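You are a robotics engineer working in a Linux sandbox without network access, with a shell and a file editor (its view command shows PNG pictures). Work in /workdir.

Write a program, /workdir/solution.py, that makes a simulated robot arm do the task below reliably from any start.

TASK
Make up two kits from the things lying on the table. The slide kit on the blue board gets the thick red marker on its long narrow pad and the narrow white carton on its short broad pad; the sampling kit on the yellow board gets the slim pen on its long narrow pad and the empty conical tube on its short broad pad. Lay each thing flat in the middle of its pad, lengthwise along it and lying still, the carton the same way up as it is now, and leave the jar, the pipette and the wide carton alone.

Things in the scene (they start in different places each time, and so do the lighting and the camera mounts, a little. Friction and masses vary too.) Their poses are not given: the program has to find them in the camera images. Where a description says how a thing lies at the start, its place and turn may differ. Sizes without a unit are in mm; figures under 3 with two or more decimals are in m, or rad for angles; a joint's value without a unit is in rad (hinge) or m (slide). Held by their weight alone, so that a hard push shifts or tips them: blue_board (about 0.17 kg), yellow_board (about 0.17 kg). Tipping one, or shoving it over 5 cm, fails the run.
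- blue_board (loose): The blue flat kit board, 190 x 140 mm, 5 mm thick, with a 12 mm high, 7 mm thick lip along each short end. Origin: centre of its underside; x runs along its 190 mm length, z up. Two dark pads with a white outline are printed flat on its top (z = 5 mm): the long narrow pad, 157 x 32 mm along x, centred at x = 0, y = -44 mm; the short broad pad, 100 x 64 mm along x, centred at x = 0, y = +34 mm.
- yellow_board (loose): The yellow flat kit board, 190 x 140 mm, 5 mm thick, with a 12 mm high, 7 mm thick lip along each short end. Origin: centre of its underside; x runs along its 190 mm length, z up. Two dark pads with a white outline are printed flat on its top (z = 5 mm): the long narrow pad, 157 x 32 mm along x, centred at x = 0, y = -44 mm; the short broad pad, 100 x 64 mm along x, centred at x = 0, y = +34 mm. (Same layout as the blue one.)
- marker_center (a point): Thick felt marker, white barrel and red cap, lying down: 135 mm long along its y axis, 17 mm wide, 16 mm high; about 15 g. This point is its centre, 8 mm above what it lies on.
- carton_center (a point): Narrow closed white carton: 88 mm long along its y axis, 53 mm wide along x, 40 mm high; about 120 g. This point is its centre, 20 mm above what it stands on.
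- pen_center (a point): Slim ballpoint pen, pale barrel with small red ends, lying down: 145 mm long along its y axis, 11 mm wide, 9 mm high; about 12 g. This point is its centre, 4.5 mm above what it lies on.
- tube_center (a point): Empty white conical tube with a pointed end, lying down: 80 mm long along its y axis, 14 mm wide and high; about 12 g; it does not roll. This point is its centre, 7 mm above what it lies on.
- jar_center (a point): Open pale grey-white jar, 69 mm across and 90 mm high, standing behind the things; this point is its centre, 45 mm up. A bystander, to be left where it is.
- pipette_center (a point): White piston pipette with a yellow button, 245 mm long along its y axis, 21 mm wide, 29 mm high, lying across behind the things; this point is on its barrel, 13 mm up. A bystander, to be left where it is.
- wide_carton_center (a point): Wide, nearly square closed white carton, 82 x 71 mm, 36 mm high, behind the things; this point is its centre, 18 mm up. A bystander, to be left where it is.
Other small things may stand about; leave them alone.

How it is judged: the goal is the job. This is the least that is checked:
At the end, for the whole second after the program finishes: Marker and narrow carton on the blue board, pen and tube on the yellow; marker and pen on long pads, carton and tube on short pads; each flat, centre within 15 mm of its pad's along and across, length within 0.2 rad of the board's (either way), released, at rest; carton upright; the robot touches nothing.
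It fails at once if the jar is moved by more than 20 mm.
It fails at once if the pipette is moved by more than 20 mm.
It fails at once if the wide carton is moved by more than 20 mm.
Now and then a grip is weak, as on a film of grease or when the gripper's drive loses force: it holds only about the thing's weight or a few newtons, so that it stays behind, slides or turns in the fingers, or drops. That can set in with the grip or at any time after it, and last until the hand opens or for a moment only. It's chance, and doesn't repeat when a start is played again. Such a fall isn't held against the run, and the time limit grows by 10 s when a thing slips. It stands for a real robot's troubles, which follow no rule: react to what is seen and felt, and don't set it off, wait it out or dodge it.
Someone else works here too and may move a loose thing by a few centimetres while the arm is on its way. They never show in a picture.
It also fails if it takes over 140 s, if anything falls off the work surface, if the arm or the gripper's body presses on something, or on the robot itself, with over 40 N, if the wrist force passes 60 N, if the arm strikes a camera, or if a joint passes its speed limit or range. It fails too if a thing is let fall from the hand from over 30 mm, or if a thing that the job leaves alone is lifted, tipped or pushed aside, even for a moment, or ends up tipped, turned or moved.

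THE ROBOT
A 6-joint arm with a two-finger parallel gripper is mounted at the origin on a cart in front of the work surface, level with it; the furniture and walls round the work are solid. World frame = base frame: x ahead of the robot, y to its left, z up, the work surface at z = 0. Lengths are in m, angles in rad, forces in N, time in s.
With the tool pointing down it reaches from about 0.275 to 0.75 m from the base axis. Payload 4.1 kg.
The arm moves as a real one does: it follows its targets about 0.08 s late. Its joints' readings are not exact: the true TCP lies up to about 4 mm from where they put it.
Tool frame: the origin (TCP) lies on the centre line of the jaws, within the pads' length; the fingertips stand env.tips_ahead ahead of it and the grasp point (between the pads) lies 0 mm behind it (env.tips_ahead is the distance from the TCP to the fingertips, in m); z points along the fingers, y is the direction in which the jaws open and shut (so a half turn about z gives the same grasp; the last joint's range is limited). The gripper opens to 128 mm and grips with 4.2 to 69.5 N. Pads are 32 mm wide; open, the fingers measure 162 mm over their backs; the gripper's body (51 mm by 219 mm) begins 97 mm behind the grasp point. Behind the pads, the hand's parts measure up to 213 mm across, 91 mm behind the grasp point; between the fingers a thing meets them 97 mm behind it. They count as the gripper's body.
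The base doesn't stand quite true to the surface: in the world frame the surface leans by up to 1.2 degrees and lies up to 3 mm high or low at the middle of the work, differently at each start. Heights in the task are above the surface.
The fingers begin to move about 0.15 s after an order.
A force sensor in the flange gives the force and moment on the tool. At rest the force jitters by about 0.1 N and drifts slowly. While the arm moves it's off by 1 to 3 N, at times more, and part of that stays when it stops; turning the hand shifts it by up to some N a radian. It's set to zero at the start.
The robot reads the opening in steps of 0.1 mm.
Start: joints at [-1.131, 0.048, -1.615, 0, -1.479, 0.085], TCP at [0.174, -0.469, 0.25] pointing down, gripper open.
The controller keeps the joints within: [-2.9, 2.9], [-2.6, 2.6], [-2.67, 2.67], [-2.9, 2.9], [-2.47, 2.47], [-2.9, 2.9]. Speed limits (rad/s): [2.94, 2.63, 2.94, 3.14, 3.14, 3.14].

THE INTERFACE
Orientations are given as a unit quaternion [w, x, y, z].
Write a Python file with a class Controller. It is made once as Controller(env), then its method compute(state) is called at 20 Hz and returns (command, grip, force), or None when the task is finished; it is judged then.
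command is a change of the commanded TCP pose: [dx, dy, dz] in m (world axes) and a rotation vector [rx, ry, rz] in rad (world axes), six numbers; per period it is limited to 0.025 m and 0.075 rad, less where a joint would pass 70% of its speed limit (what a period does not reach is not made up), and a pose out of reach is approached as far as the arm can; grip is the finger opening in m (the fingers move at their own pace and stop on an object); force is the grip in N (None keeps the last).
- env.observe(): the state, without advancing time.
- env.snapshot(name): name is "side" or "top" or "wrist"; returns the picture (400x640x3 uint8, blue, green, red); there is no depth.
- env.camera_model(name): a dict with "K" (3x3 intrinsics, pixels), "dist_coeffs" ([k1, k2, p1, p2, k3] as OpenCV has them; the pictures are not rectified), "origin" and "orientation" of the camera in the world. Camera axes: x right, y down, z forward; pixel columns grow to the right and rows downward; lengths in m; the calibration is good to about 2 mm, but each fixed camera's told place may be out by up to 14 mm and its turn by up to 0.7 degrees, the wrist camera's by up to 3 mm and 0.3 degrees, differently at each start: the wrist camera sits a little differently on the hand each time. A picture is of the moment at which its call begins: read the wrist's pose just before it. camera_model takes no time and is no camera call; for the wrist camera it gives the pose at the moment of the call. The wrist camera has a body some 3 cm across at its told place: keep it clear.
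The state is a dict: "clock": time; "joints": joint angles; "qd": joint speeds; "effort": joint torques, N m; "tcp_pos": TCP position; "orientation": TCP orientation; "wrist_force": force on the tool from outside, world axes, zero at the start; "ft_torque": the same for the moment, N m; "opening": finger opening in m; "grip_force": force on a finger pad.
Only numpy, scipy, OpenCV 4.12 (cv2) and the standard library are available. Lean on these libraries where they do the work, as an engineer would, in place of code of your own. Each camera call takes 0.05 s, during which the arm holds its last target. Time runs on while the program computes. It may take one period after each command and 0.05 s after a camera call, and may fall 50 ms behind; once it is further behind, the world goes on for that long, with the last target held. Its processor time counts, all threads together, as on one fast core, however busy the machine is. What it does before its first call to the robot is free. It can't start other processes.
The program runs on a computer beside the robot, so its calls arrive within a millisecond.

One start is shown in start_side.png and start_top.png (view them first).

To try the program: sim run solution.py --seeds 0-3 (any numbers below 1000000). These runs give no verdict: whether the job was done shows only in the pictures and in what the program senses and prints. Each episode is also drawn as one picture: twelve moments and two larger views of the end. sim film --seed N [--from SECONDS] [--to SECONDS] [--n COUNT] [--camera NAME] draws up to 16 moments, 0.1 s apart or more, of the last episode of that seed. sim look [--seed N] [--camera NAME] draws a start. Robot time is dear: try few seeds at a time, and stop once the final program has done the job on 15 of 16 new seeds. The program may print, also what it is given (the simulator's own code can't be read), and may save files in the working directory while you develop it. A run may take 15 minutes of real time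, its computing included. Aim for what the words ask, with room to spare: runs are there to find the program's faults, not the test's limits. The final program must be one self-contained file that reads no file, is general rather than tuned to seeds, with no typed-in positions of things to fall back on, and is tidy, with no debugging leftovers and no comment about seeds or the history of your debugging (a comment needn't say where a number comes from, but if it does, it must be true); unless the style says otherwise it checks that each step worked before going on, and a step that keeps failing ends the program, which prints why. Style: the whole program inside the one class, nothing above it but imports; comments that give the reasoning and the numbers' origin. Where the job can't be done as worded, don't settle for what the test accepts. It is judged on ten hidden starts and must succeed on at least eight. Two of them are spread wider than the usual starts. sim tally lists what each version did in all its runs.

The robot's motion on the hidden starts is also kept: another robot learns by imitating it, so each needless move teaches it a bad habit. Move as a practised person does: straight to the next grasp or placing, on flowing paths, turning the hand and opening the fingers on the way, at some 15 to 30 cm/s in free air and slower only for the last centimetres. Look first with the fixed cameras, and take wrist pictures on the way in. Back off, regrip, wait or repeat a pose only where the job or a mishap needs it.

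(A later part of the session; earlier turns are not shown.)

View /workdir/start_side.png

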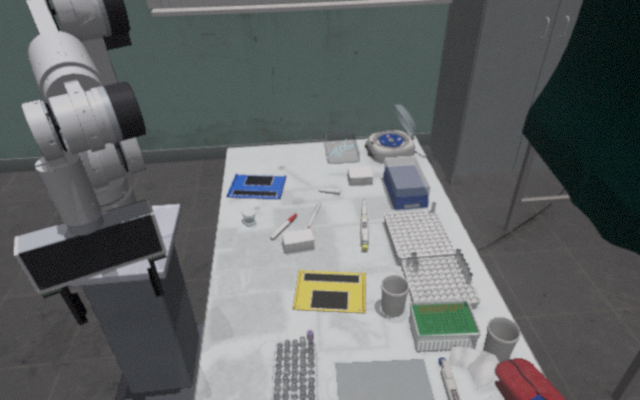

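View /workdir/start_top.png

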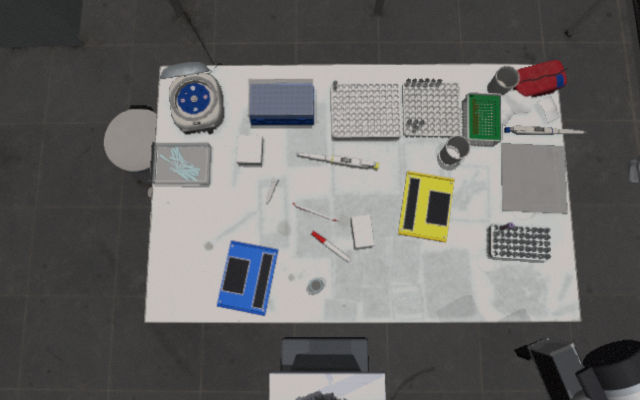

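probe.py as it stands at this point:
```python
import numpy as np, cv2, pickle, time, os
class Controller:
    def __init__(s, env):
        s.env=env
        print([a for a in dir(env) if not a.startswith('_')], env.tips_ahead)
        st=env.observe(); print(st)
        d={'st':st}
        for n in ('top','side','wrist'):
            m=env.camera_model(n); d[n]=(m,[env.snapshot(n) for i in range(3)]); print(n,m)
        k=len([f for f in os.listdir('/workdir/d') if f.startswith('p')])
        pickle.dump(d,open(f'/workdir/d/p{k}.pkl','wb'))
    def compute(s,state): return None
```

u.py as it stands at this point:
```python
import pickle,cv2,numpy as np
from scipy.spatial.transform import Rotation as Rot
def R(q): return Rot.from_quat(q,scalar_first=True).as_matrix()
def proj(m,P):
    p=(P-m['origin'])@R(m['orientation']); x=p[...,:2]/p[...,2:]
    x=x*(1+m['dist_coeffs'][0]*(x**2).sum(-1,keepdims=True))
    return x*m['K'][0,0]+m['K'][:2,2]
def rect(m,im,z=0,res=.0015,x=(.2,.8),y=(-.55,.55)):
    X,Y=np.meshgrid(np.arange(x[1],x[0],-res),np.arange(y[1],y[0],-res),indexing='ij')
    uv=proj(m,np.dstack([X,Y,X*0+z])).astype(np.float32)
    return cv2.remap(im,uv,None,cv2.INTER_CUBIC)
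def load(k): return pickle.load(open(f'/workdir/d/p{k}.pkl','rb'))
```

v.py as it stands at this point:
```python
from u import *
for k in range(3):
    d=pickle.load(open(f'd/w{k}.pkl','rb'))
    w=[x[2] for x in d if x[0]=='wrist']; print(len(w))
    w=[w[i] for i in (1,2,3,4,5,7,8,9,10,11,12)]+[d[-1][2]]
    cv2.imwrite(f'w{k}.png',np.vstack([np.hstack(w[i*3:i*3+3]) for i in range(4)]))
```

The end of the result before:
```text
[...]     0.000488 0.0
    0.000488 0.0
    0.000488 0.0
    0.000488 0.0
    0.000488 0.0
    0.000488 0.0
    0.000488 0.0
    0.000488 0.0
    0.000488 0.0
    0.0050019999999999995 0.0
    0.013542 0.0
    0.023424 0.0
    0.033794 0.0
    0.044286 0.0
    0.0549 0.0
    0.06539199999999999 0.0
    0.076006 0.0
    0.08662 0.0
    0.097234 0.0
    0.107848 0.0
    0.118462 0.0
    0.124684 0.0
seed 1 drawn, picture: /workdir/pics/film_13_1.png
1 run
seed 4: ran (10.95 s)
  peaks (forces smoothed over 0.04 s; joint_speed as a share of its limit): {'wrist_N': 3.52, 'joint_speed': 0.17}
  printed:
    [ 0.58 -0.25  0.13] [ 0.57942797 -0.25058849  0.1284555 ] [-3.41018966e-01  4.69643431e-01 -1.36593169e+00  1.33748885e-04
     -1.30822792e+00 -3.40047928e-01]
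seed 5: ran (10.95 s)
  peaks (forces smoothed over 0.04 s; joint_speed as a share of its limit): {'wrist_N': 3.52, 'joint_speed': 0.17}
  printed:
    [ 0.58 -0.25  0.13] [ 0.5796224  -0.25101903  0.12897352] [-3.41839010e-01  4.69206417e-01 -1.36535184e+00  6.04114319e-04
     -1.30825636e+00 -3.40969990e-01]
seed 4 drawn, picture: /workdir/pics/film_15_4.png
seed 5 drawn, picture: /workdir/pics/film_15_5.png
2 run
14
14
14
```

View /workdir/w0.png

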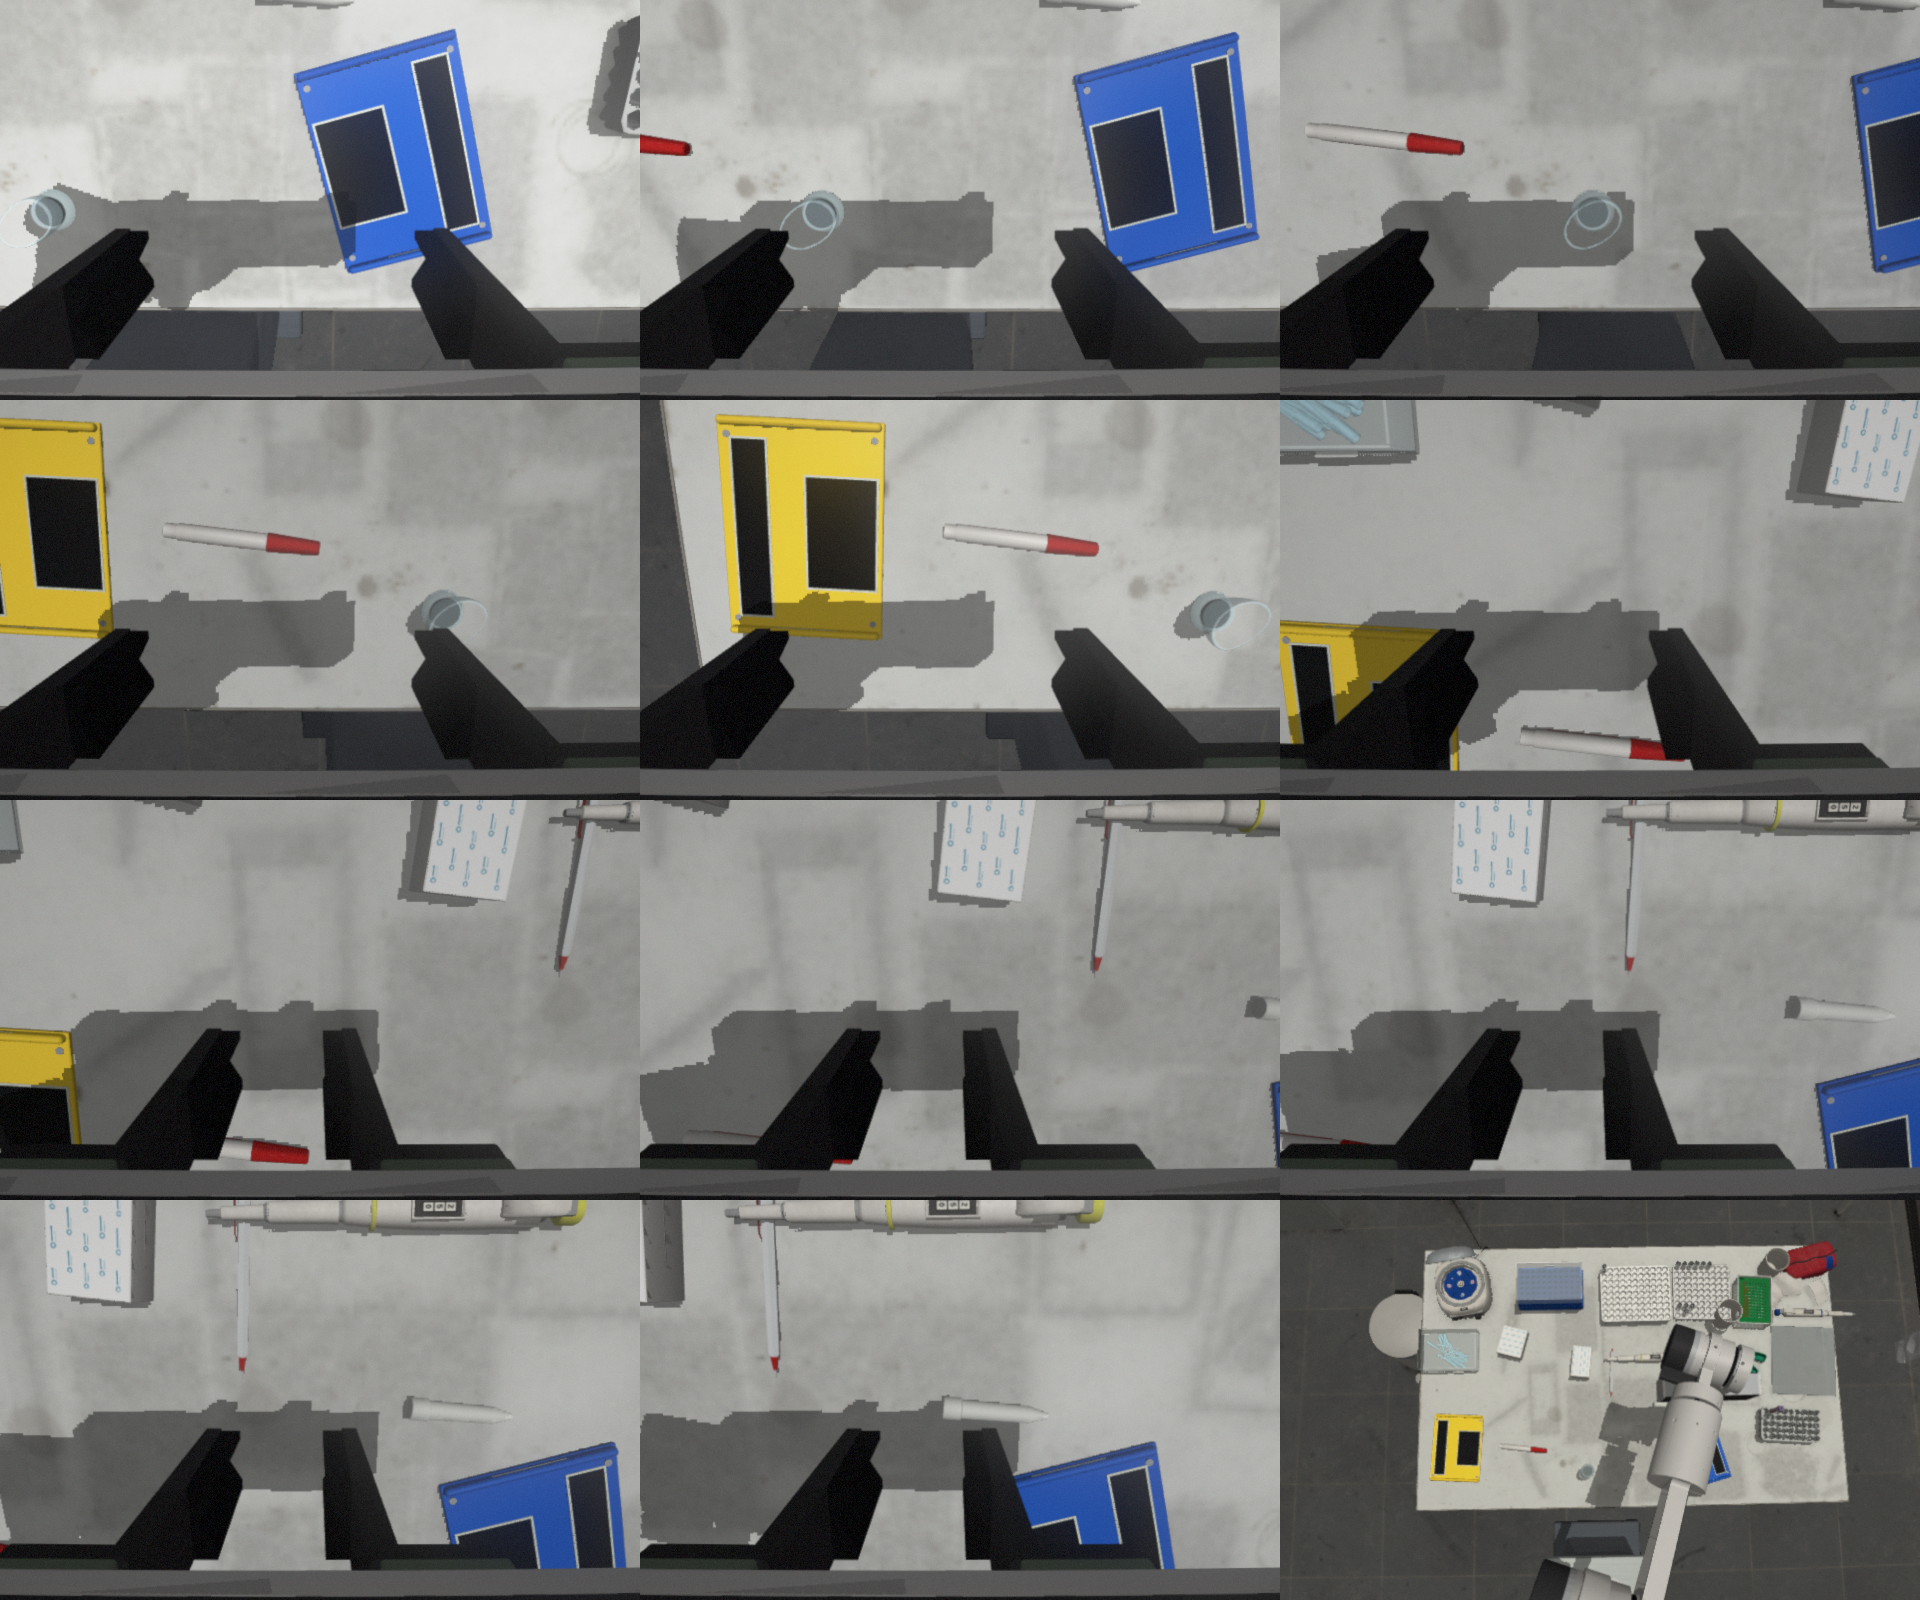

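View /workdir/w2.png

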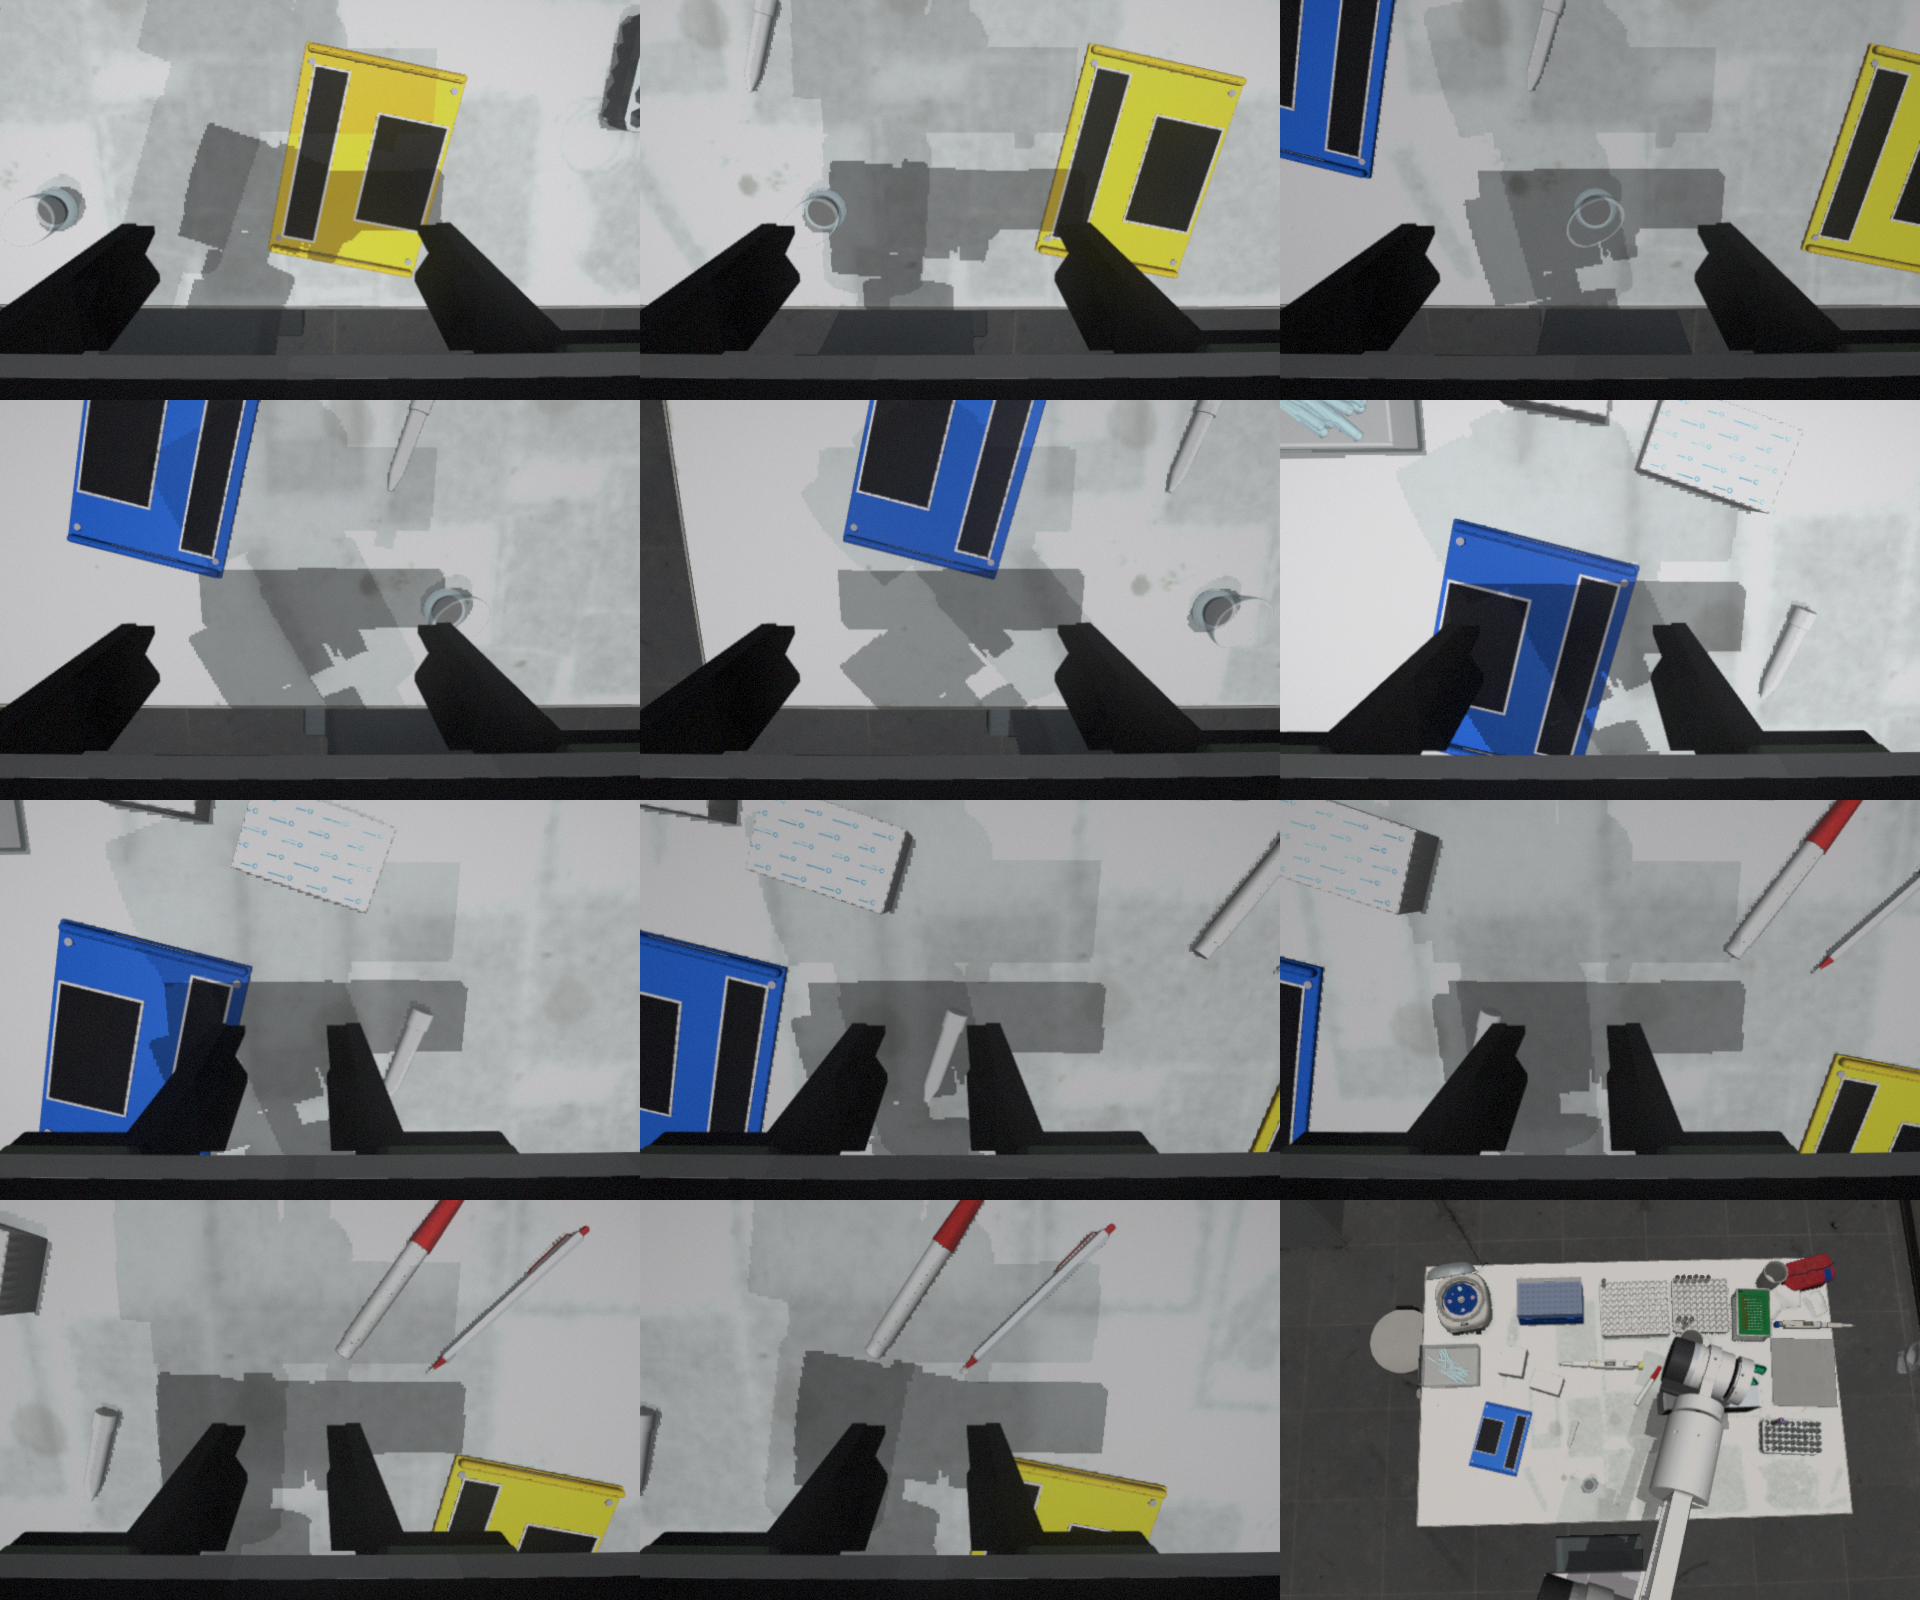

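```bash
cd /workdir; cat > probe.py <<'E'
import numpy as np, pickle
class Controller:
    def __init__(s, env):
        d={'st':env.observe()}
        for n in ('top','side','wrist'):
            m=env.camera_model(n); d[n]=(m,[env.snapshot(n) for i in range(2 if n!='wrist' else 1)])
        k='%05d'%(d['top'][0]['origin'][0]*1e7%1e5); print(k)
        pickle.dump(d,open(f'/workdir/d/q{k}.pkl','wb'))
    def compute(s,state): return None
E
sim run probe.py --seeds 12-39 > o.txt; python3 - <<'E'
import re,os
t=open('/workdir/o.txt').read()
for s,k in re.findall(r'seed (\d+): ran.*?printed:\s+(\d+)',t,re.S): os.rename(f'/workdir/d/q{k}.pkl',f'/workdir/d/p{s}.pkl')
E
cat > v.py <<'E'
from u import *
ims=[rect(load(k)['top'][0],load(k)['top'][1][0],res=.0024,x=(.25,.85),y=(-.58,.58)) for k in range(12,40)]
cv2.imwrite('a.png',np.vstack([np.hstack(ims[i*4:i*4+4]) for i in range(7)]))
ims=[cv2.resize(np.hstack([load(k)['wrist'][1][0][205:305,95:175],load(k)['wrist'][1][0][205:305,395:475]]),None,fx=4,fy=4,interpolation=0) for k in range(12,21)]
cv2.imwrite('b.png',np.vstack([np.hstack(ims[i*3:i*3+3]) for i in range(3)])*np.float32(1.8))
E
python3 v.py
```

View /workdir/a.png

View /workdir/b.png

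```text
[ WARN:0@0.857] global loadsave.cpp:1063 imwrite_ Unsupported depth image for selected encoder is fallbacked to CV_8U.
```

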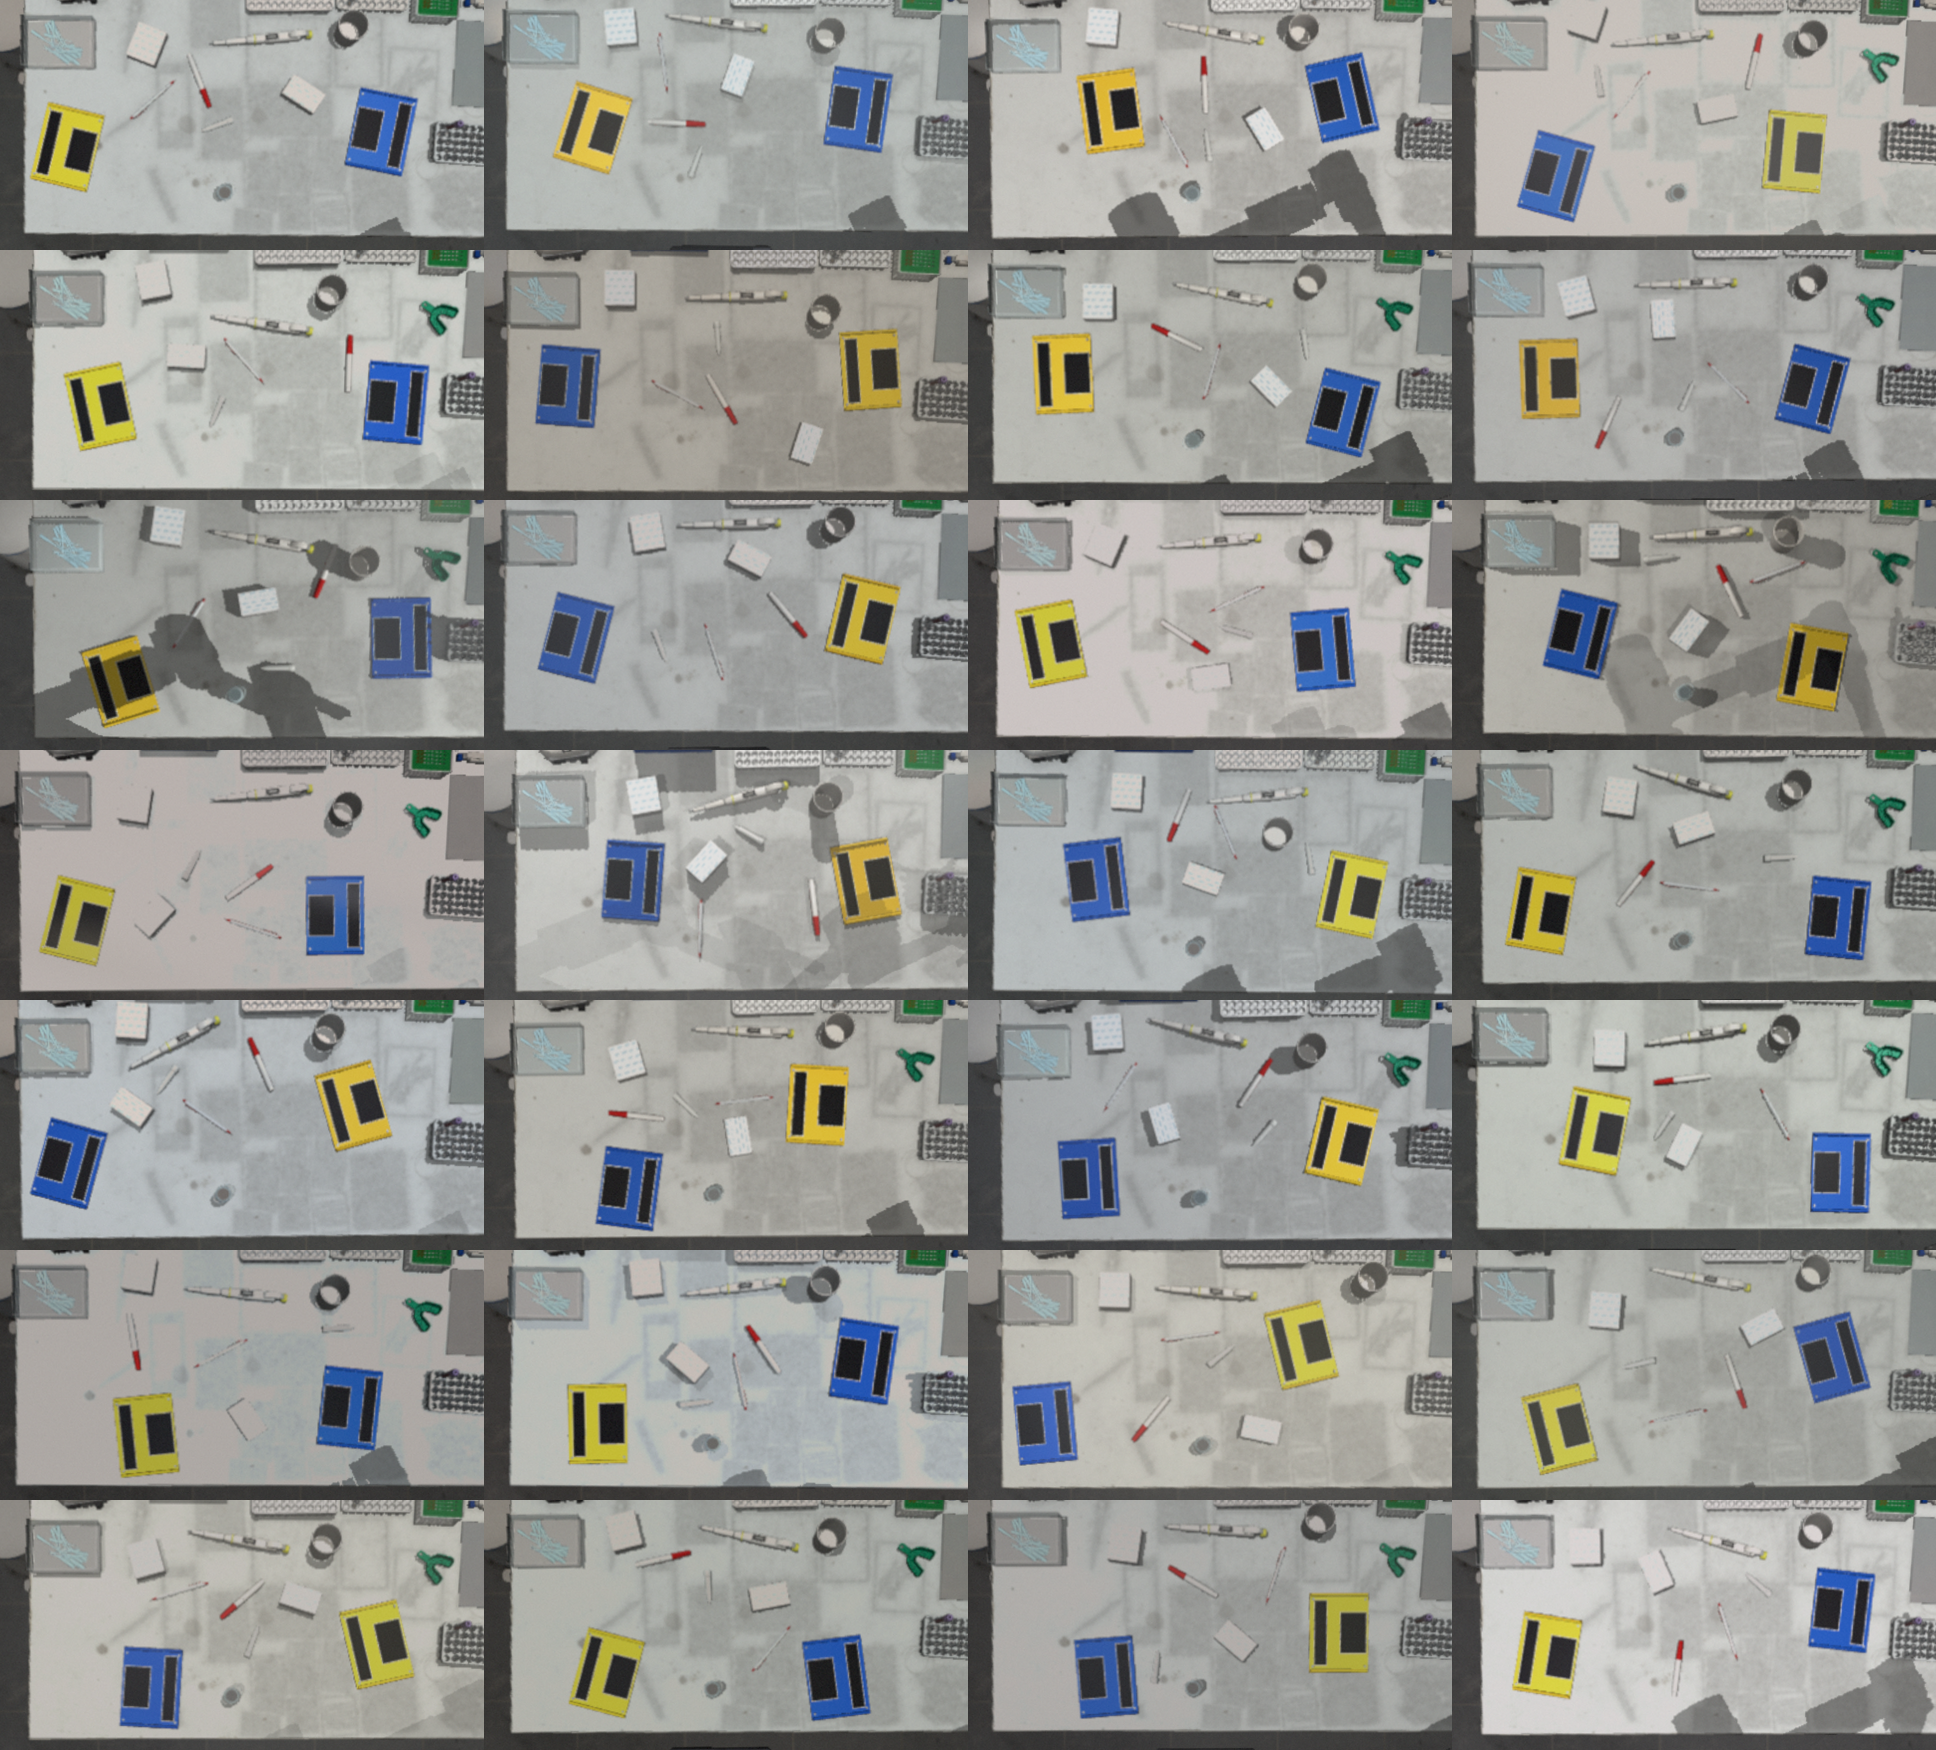

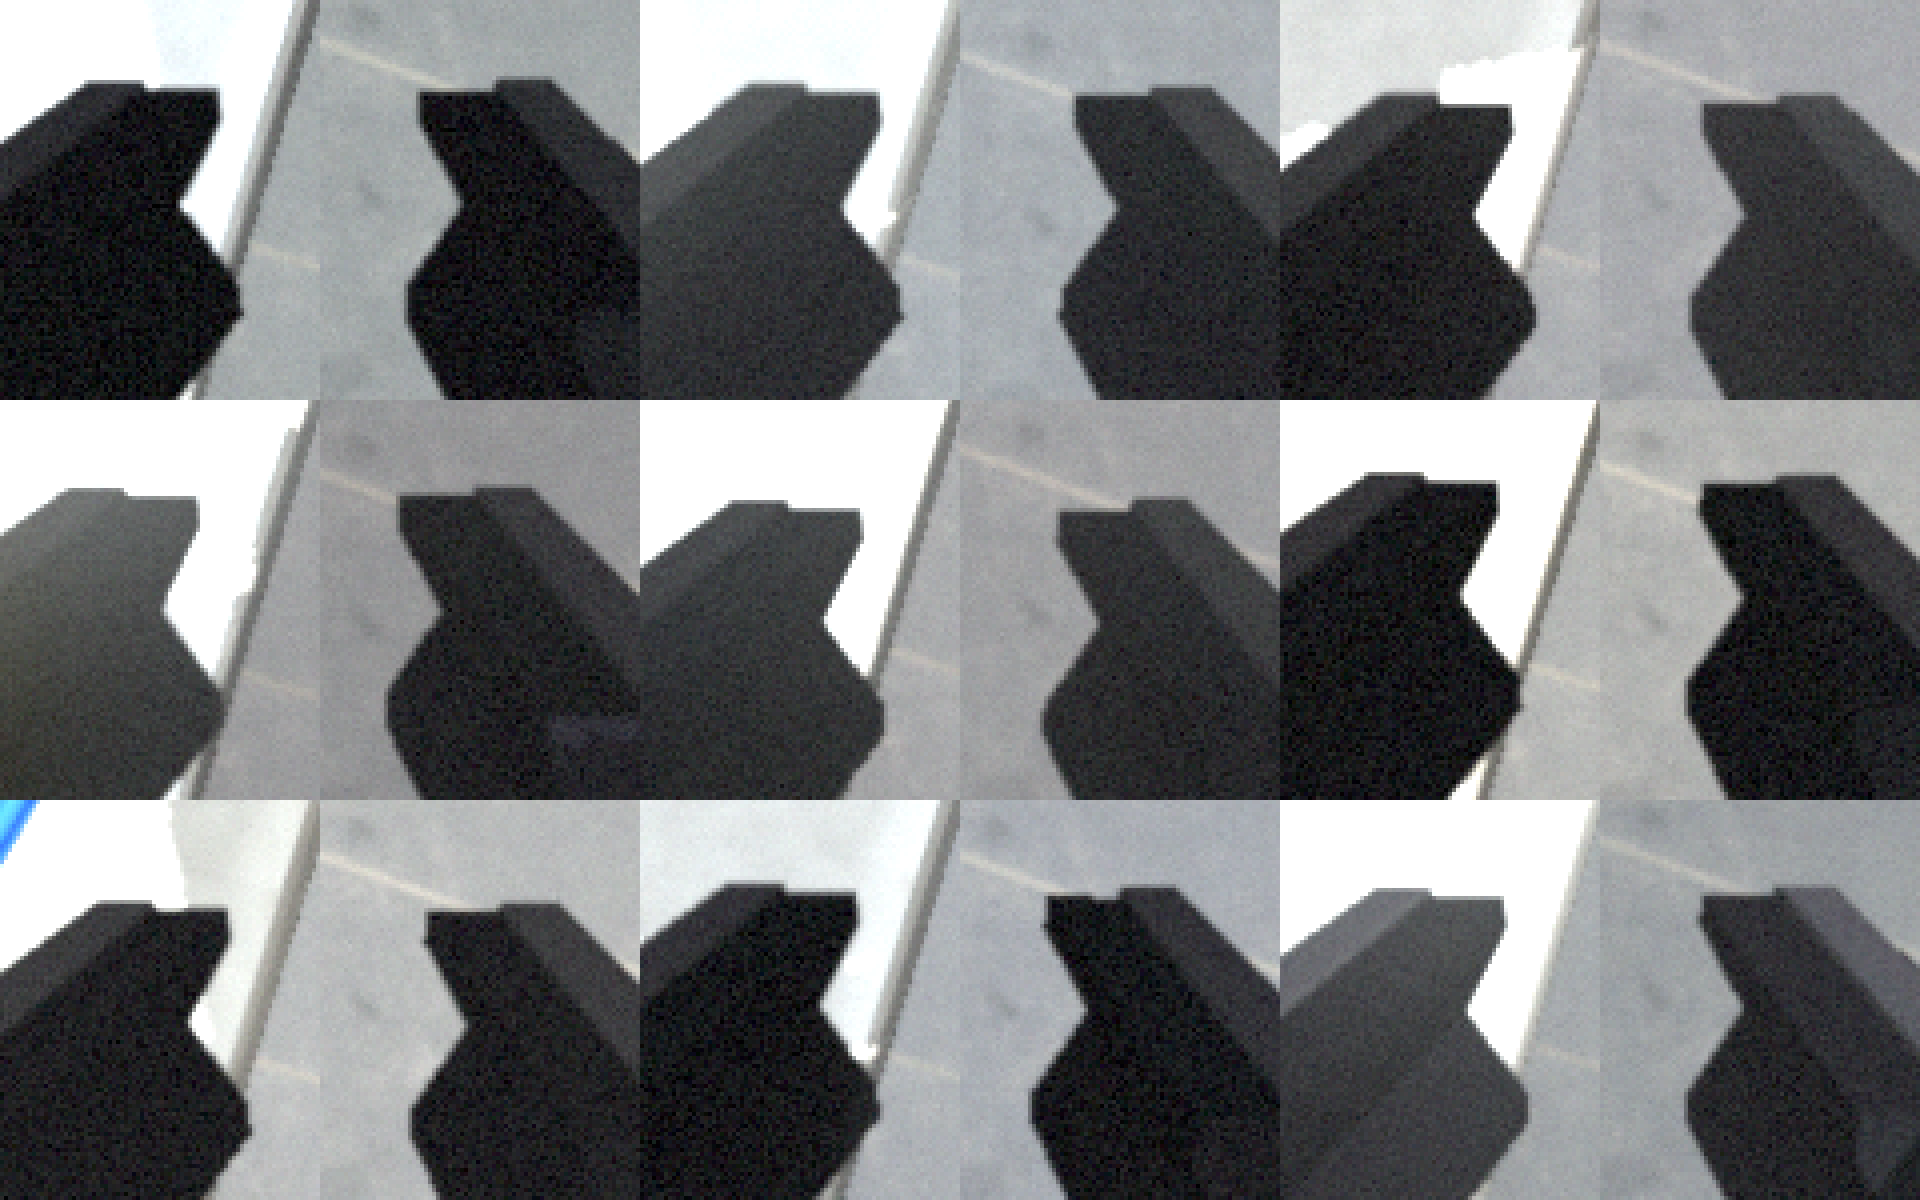

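```bash
cd /workdir; cat > v.py <<'E'
from u import *
d=pickle.load(open(f'd/w0.pkl','rb')); w=[x for x in d if x[0]=='wrist']
e=pickle.load(open(f'd/w2.pkl','rb')); e=[x for x in e if x[0]=='wrist']
f=pickle.load(open(f'd/w1.pkl','rb')); f=[x for x in f if x[0]=='wrist']
def r(x,z,c,h=(.09,.09)): return rect(x[1],x[2],z,.0003,(c[0]-h[0],c[0]+h[0]-1e-6),(c[1]-h[1],c[1]+h[1]-1e-6))[:600,:600]
ims=[r(w[4],.008,(.49,.235)),r(w[11],.007,(.61,-.185)),r(e[12],.005,(.64,-.22)),r(e[7],.007,(.525,.075)),r(e[8],.04,(.67,.15)),r(e[9],.007,(.525,.075))]
cv2.imwrite('a.png',np.vstack([np.hstack(ims[:3]),np.hstack(ims[3:])]))
w=[x[2] for x in f];w=[w[i] for i in (2,3,4,7,8,9,10,11,12)]
cv2.imwrite(f'b.png',np.vstack([np.hstack(w[i*3:i*3+3]) for i in range(3)]))
E
python3 v.py
```

View /workdir/a.png

View /workdir/b.png

View /workdir/pics/film_13_1.png

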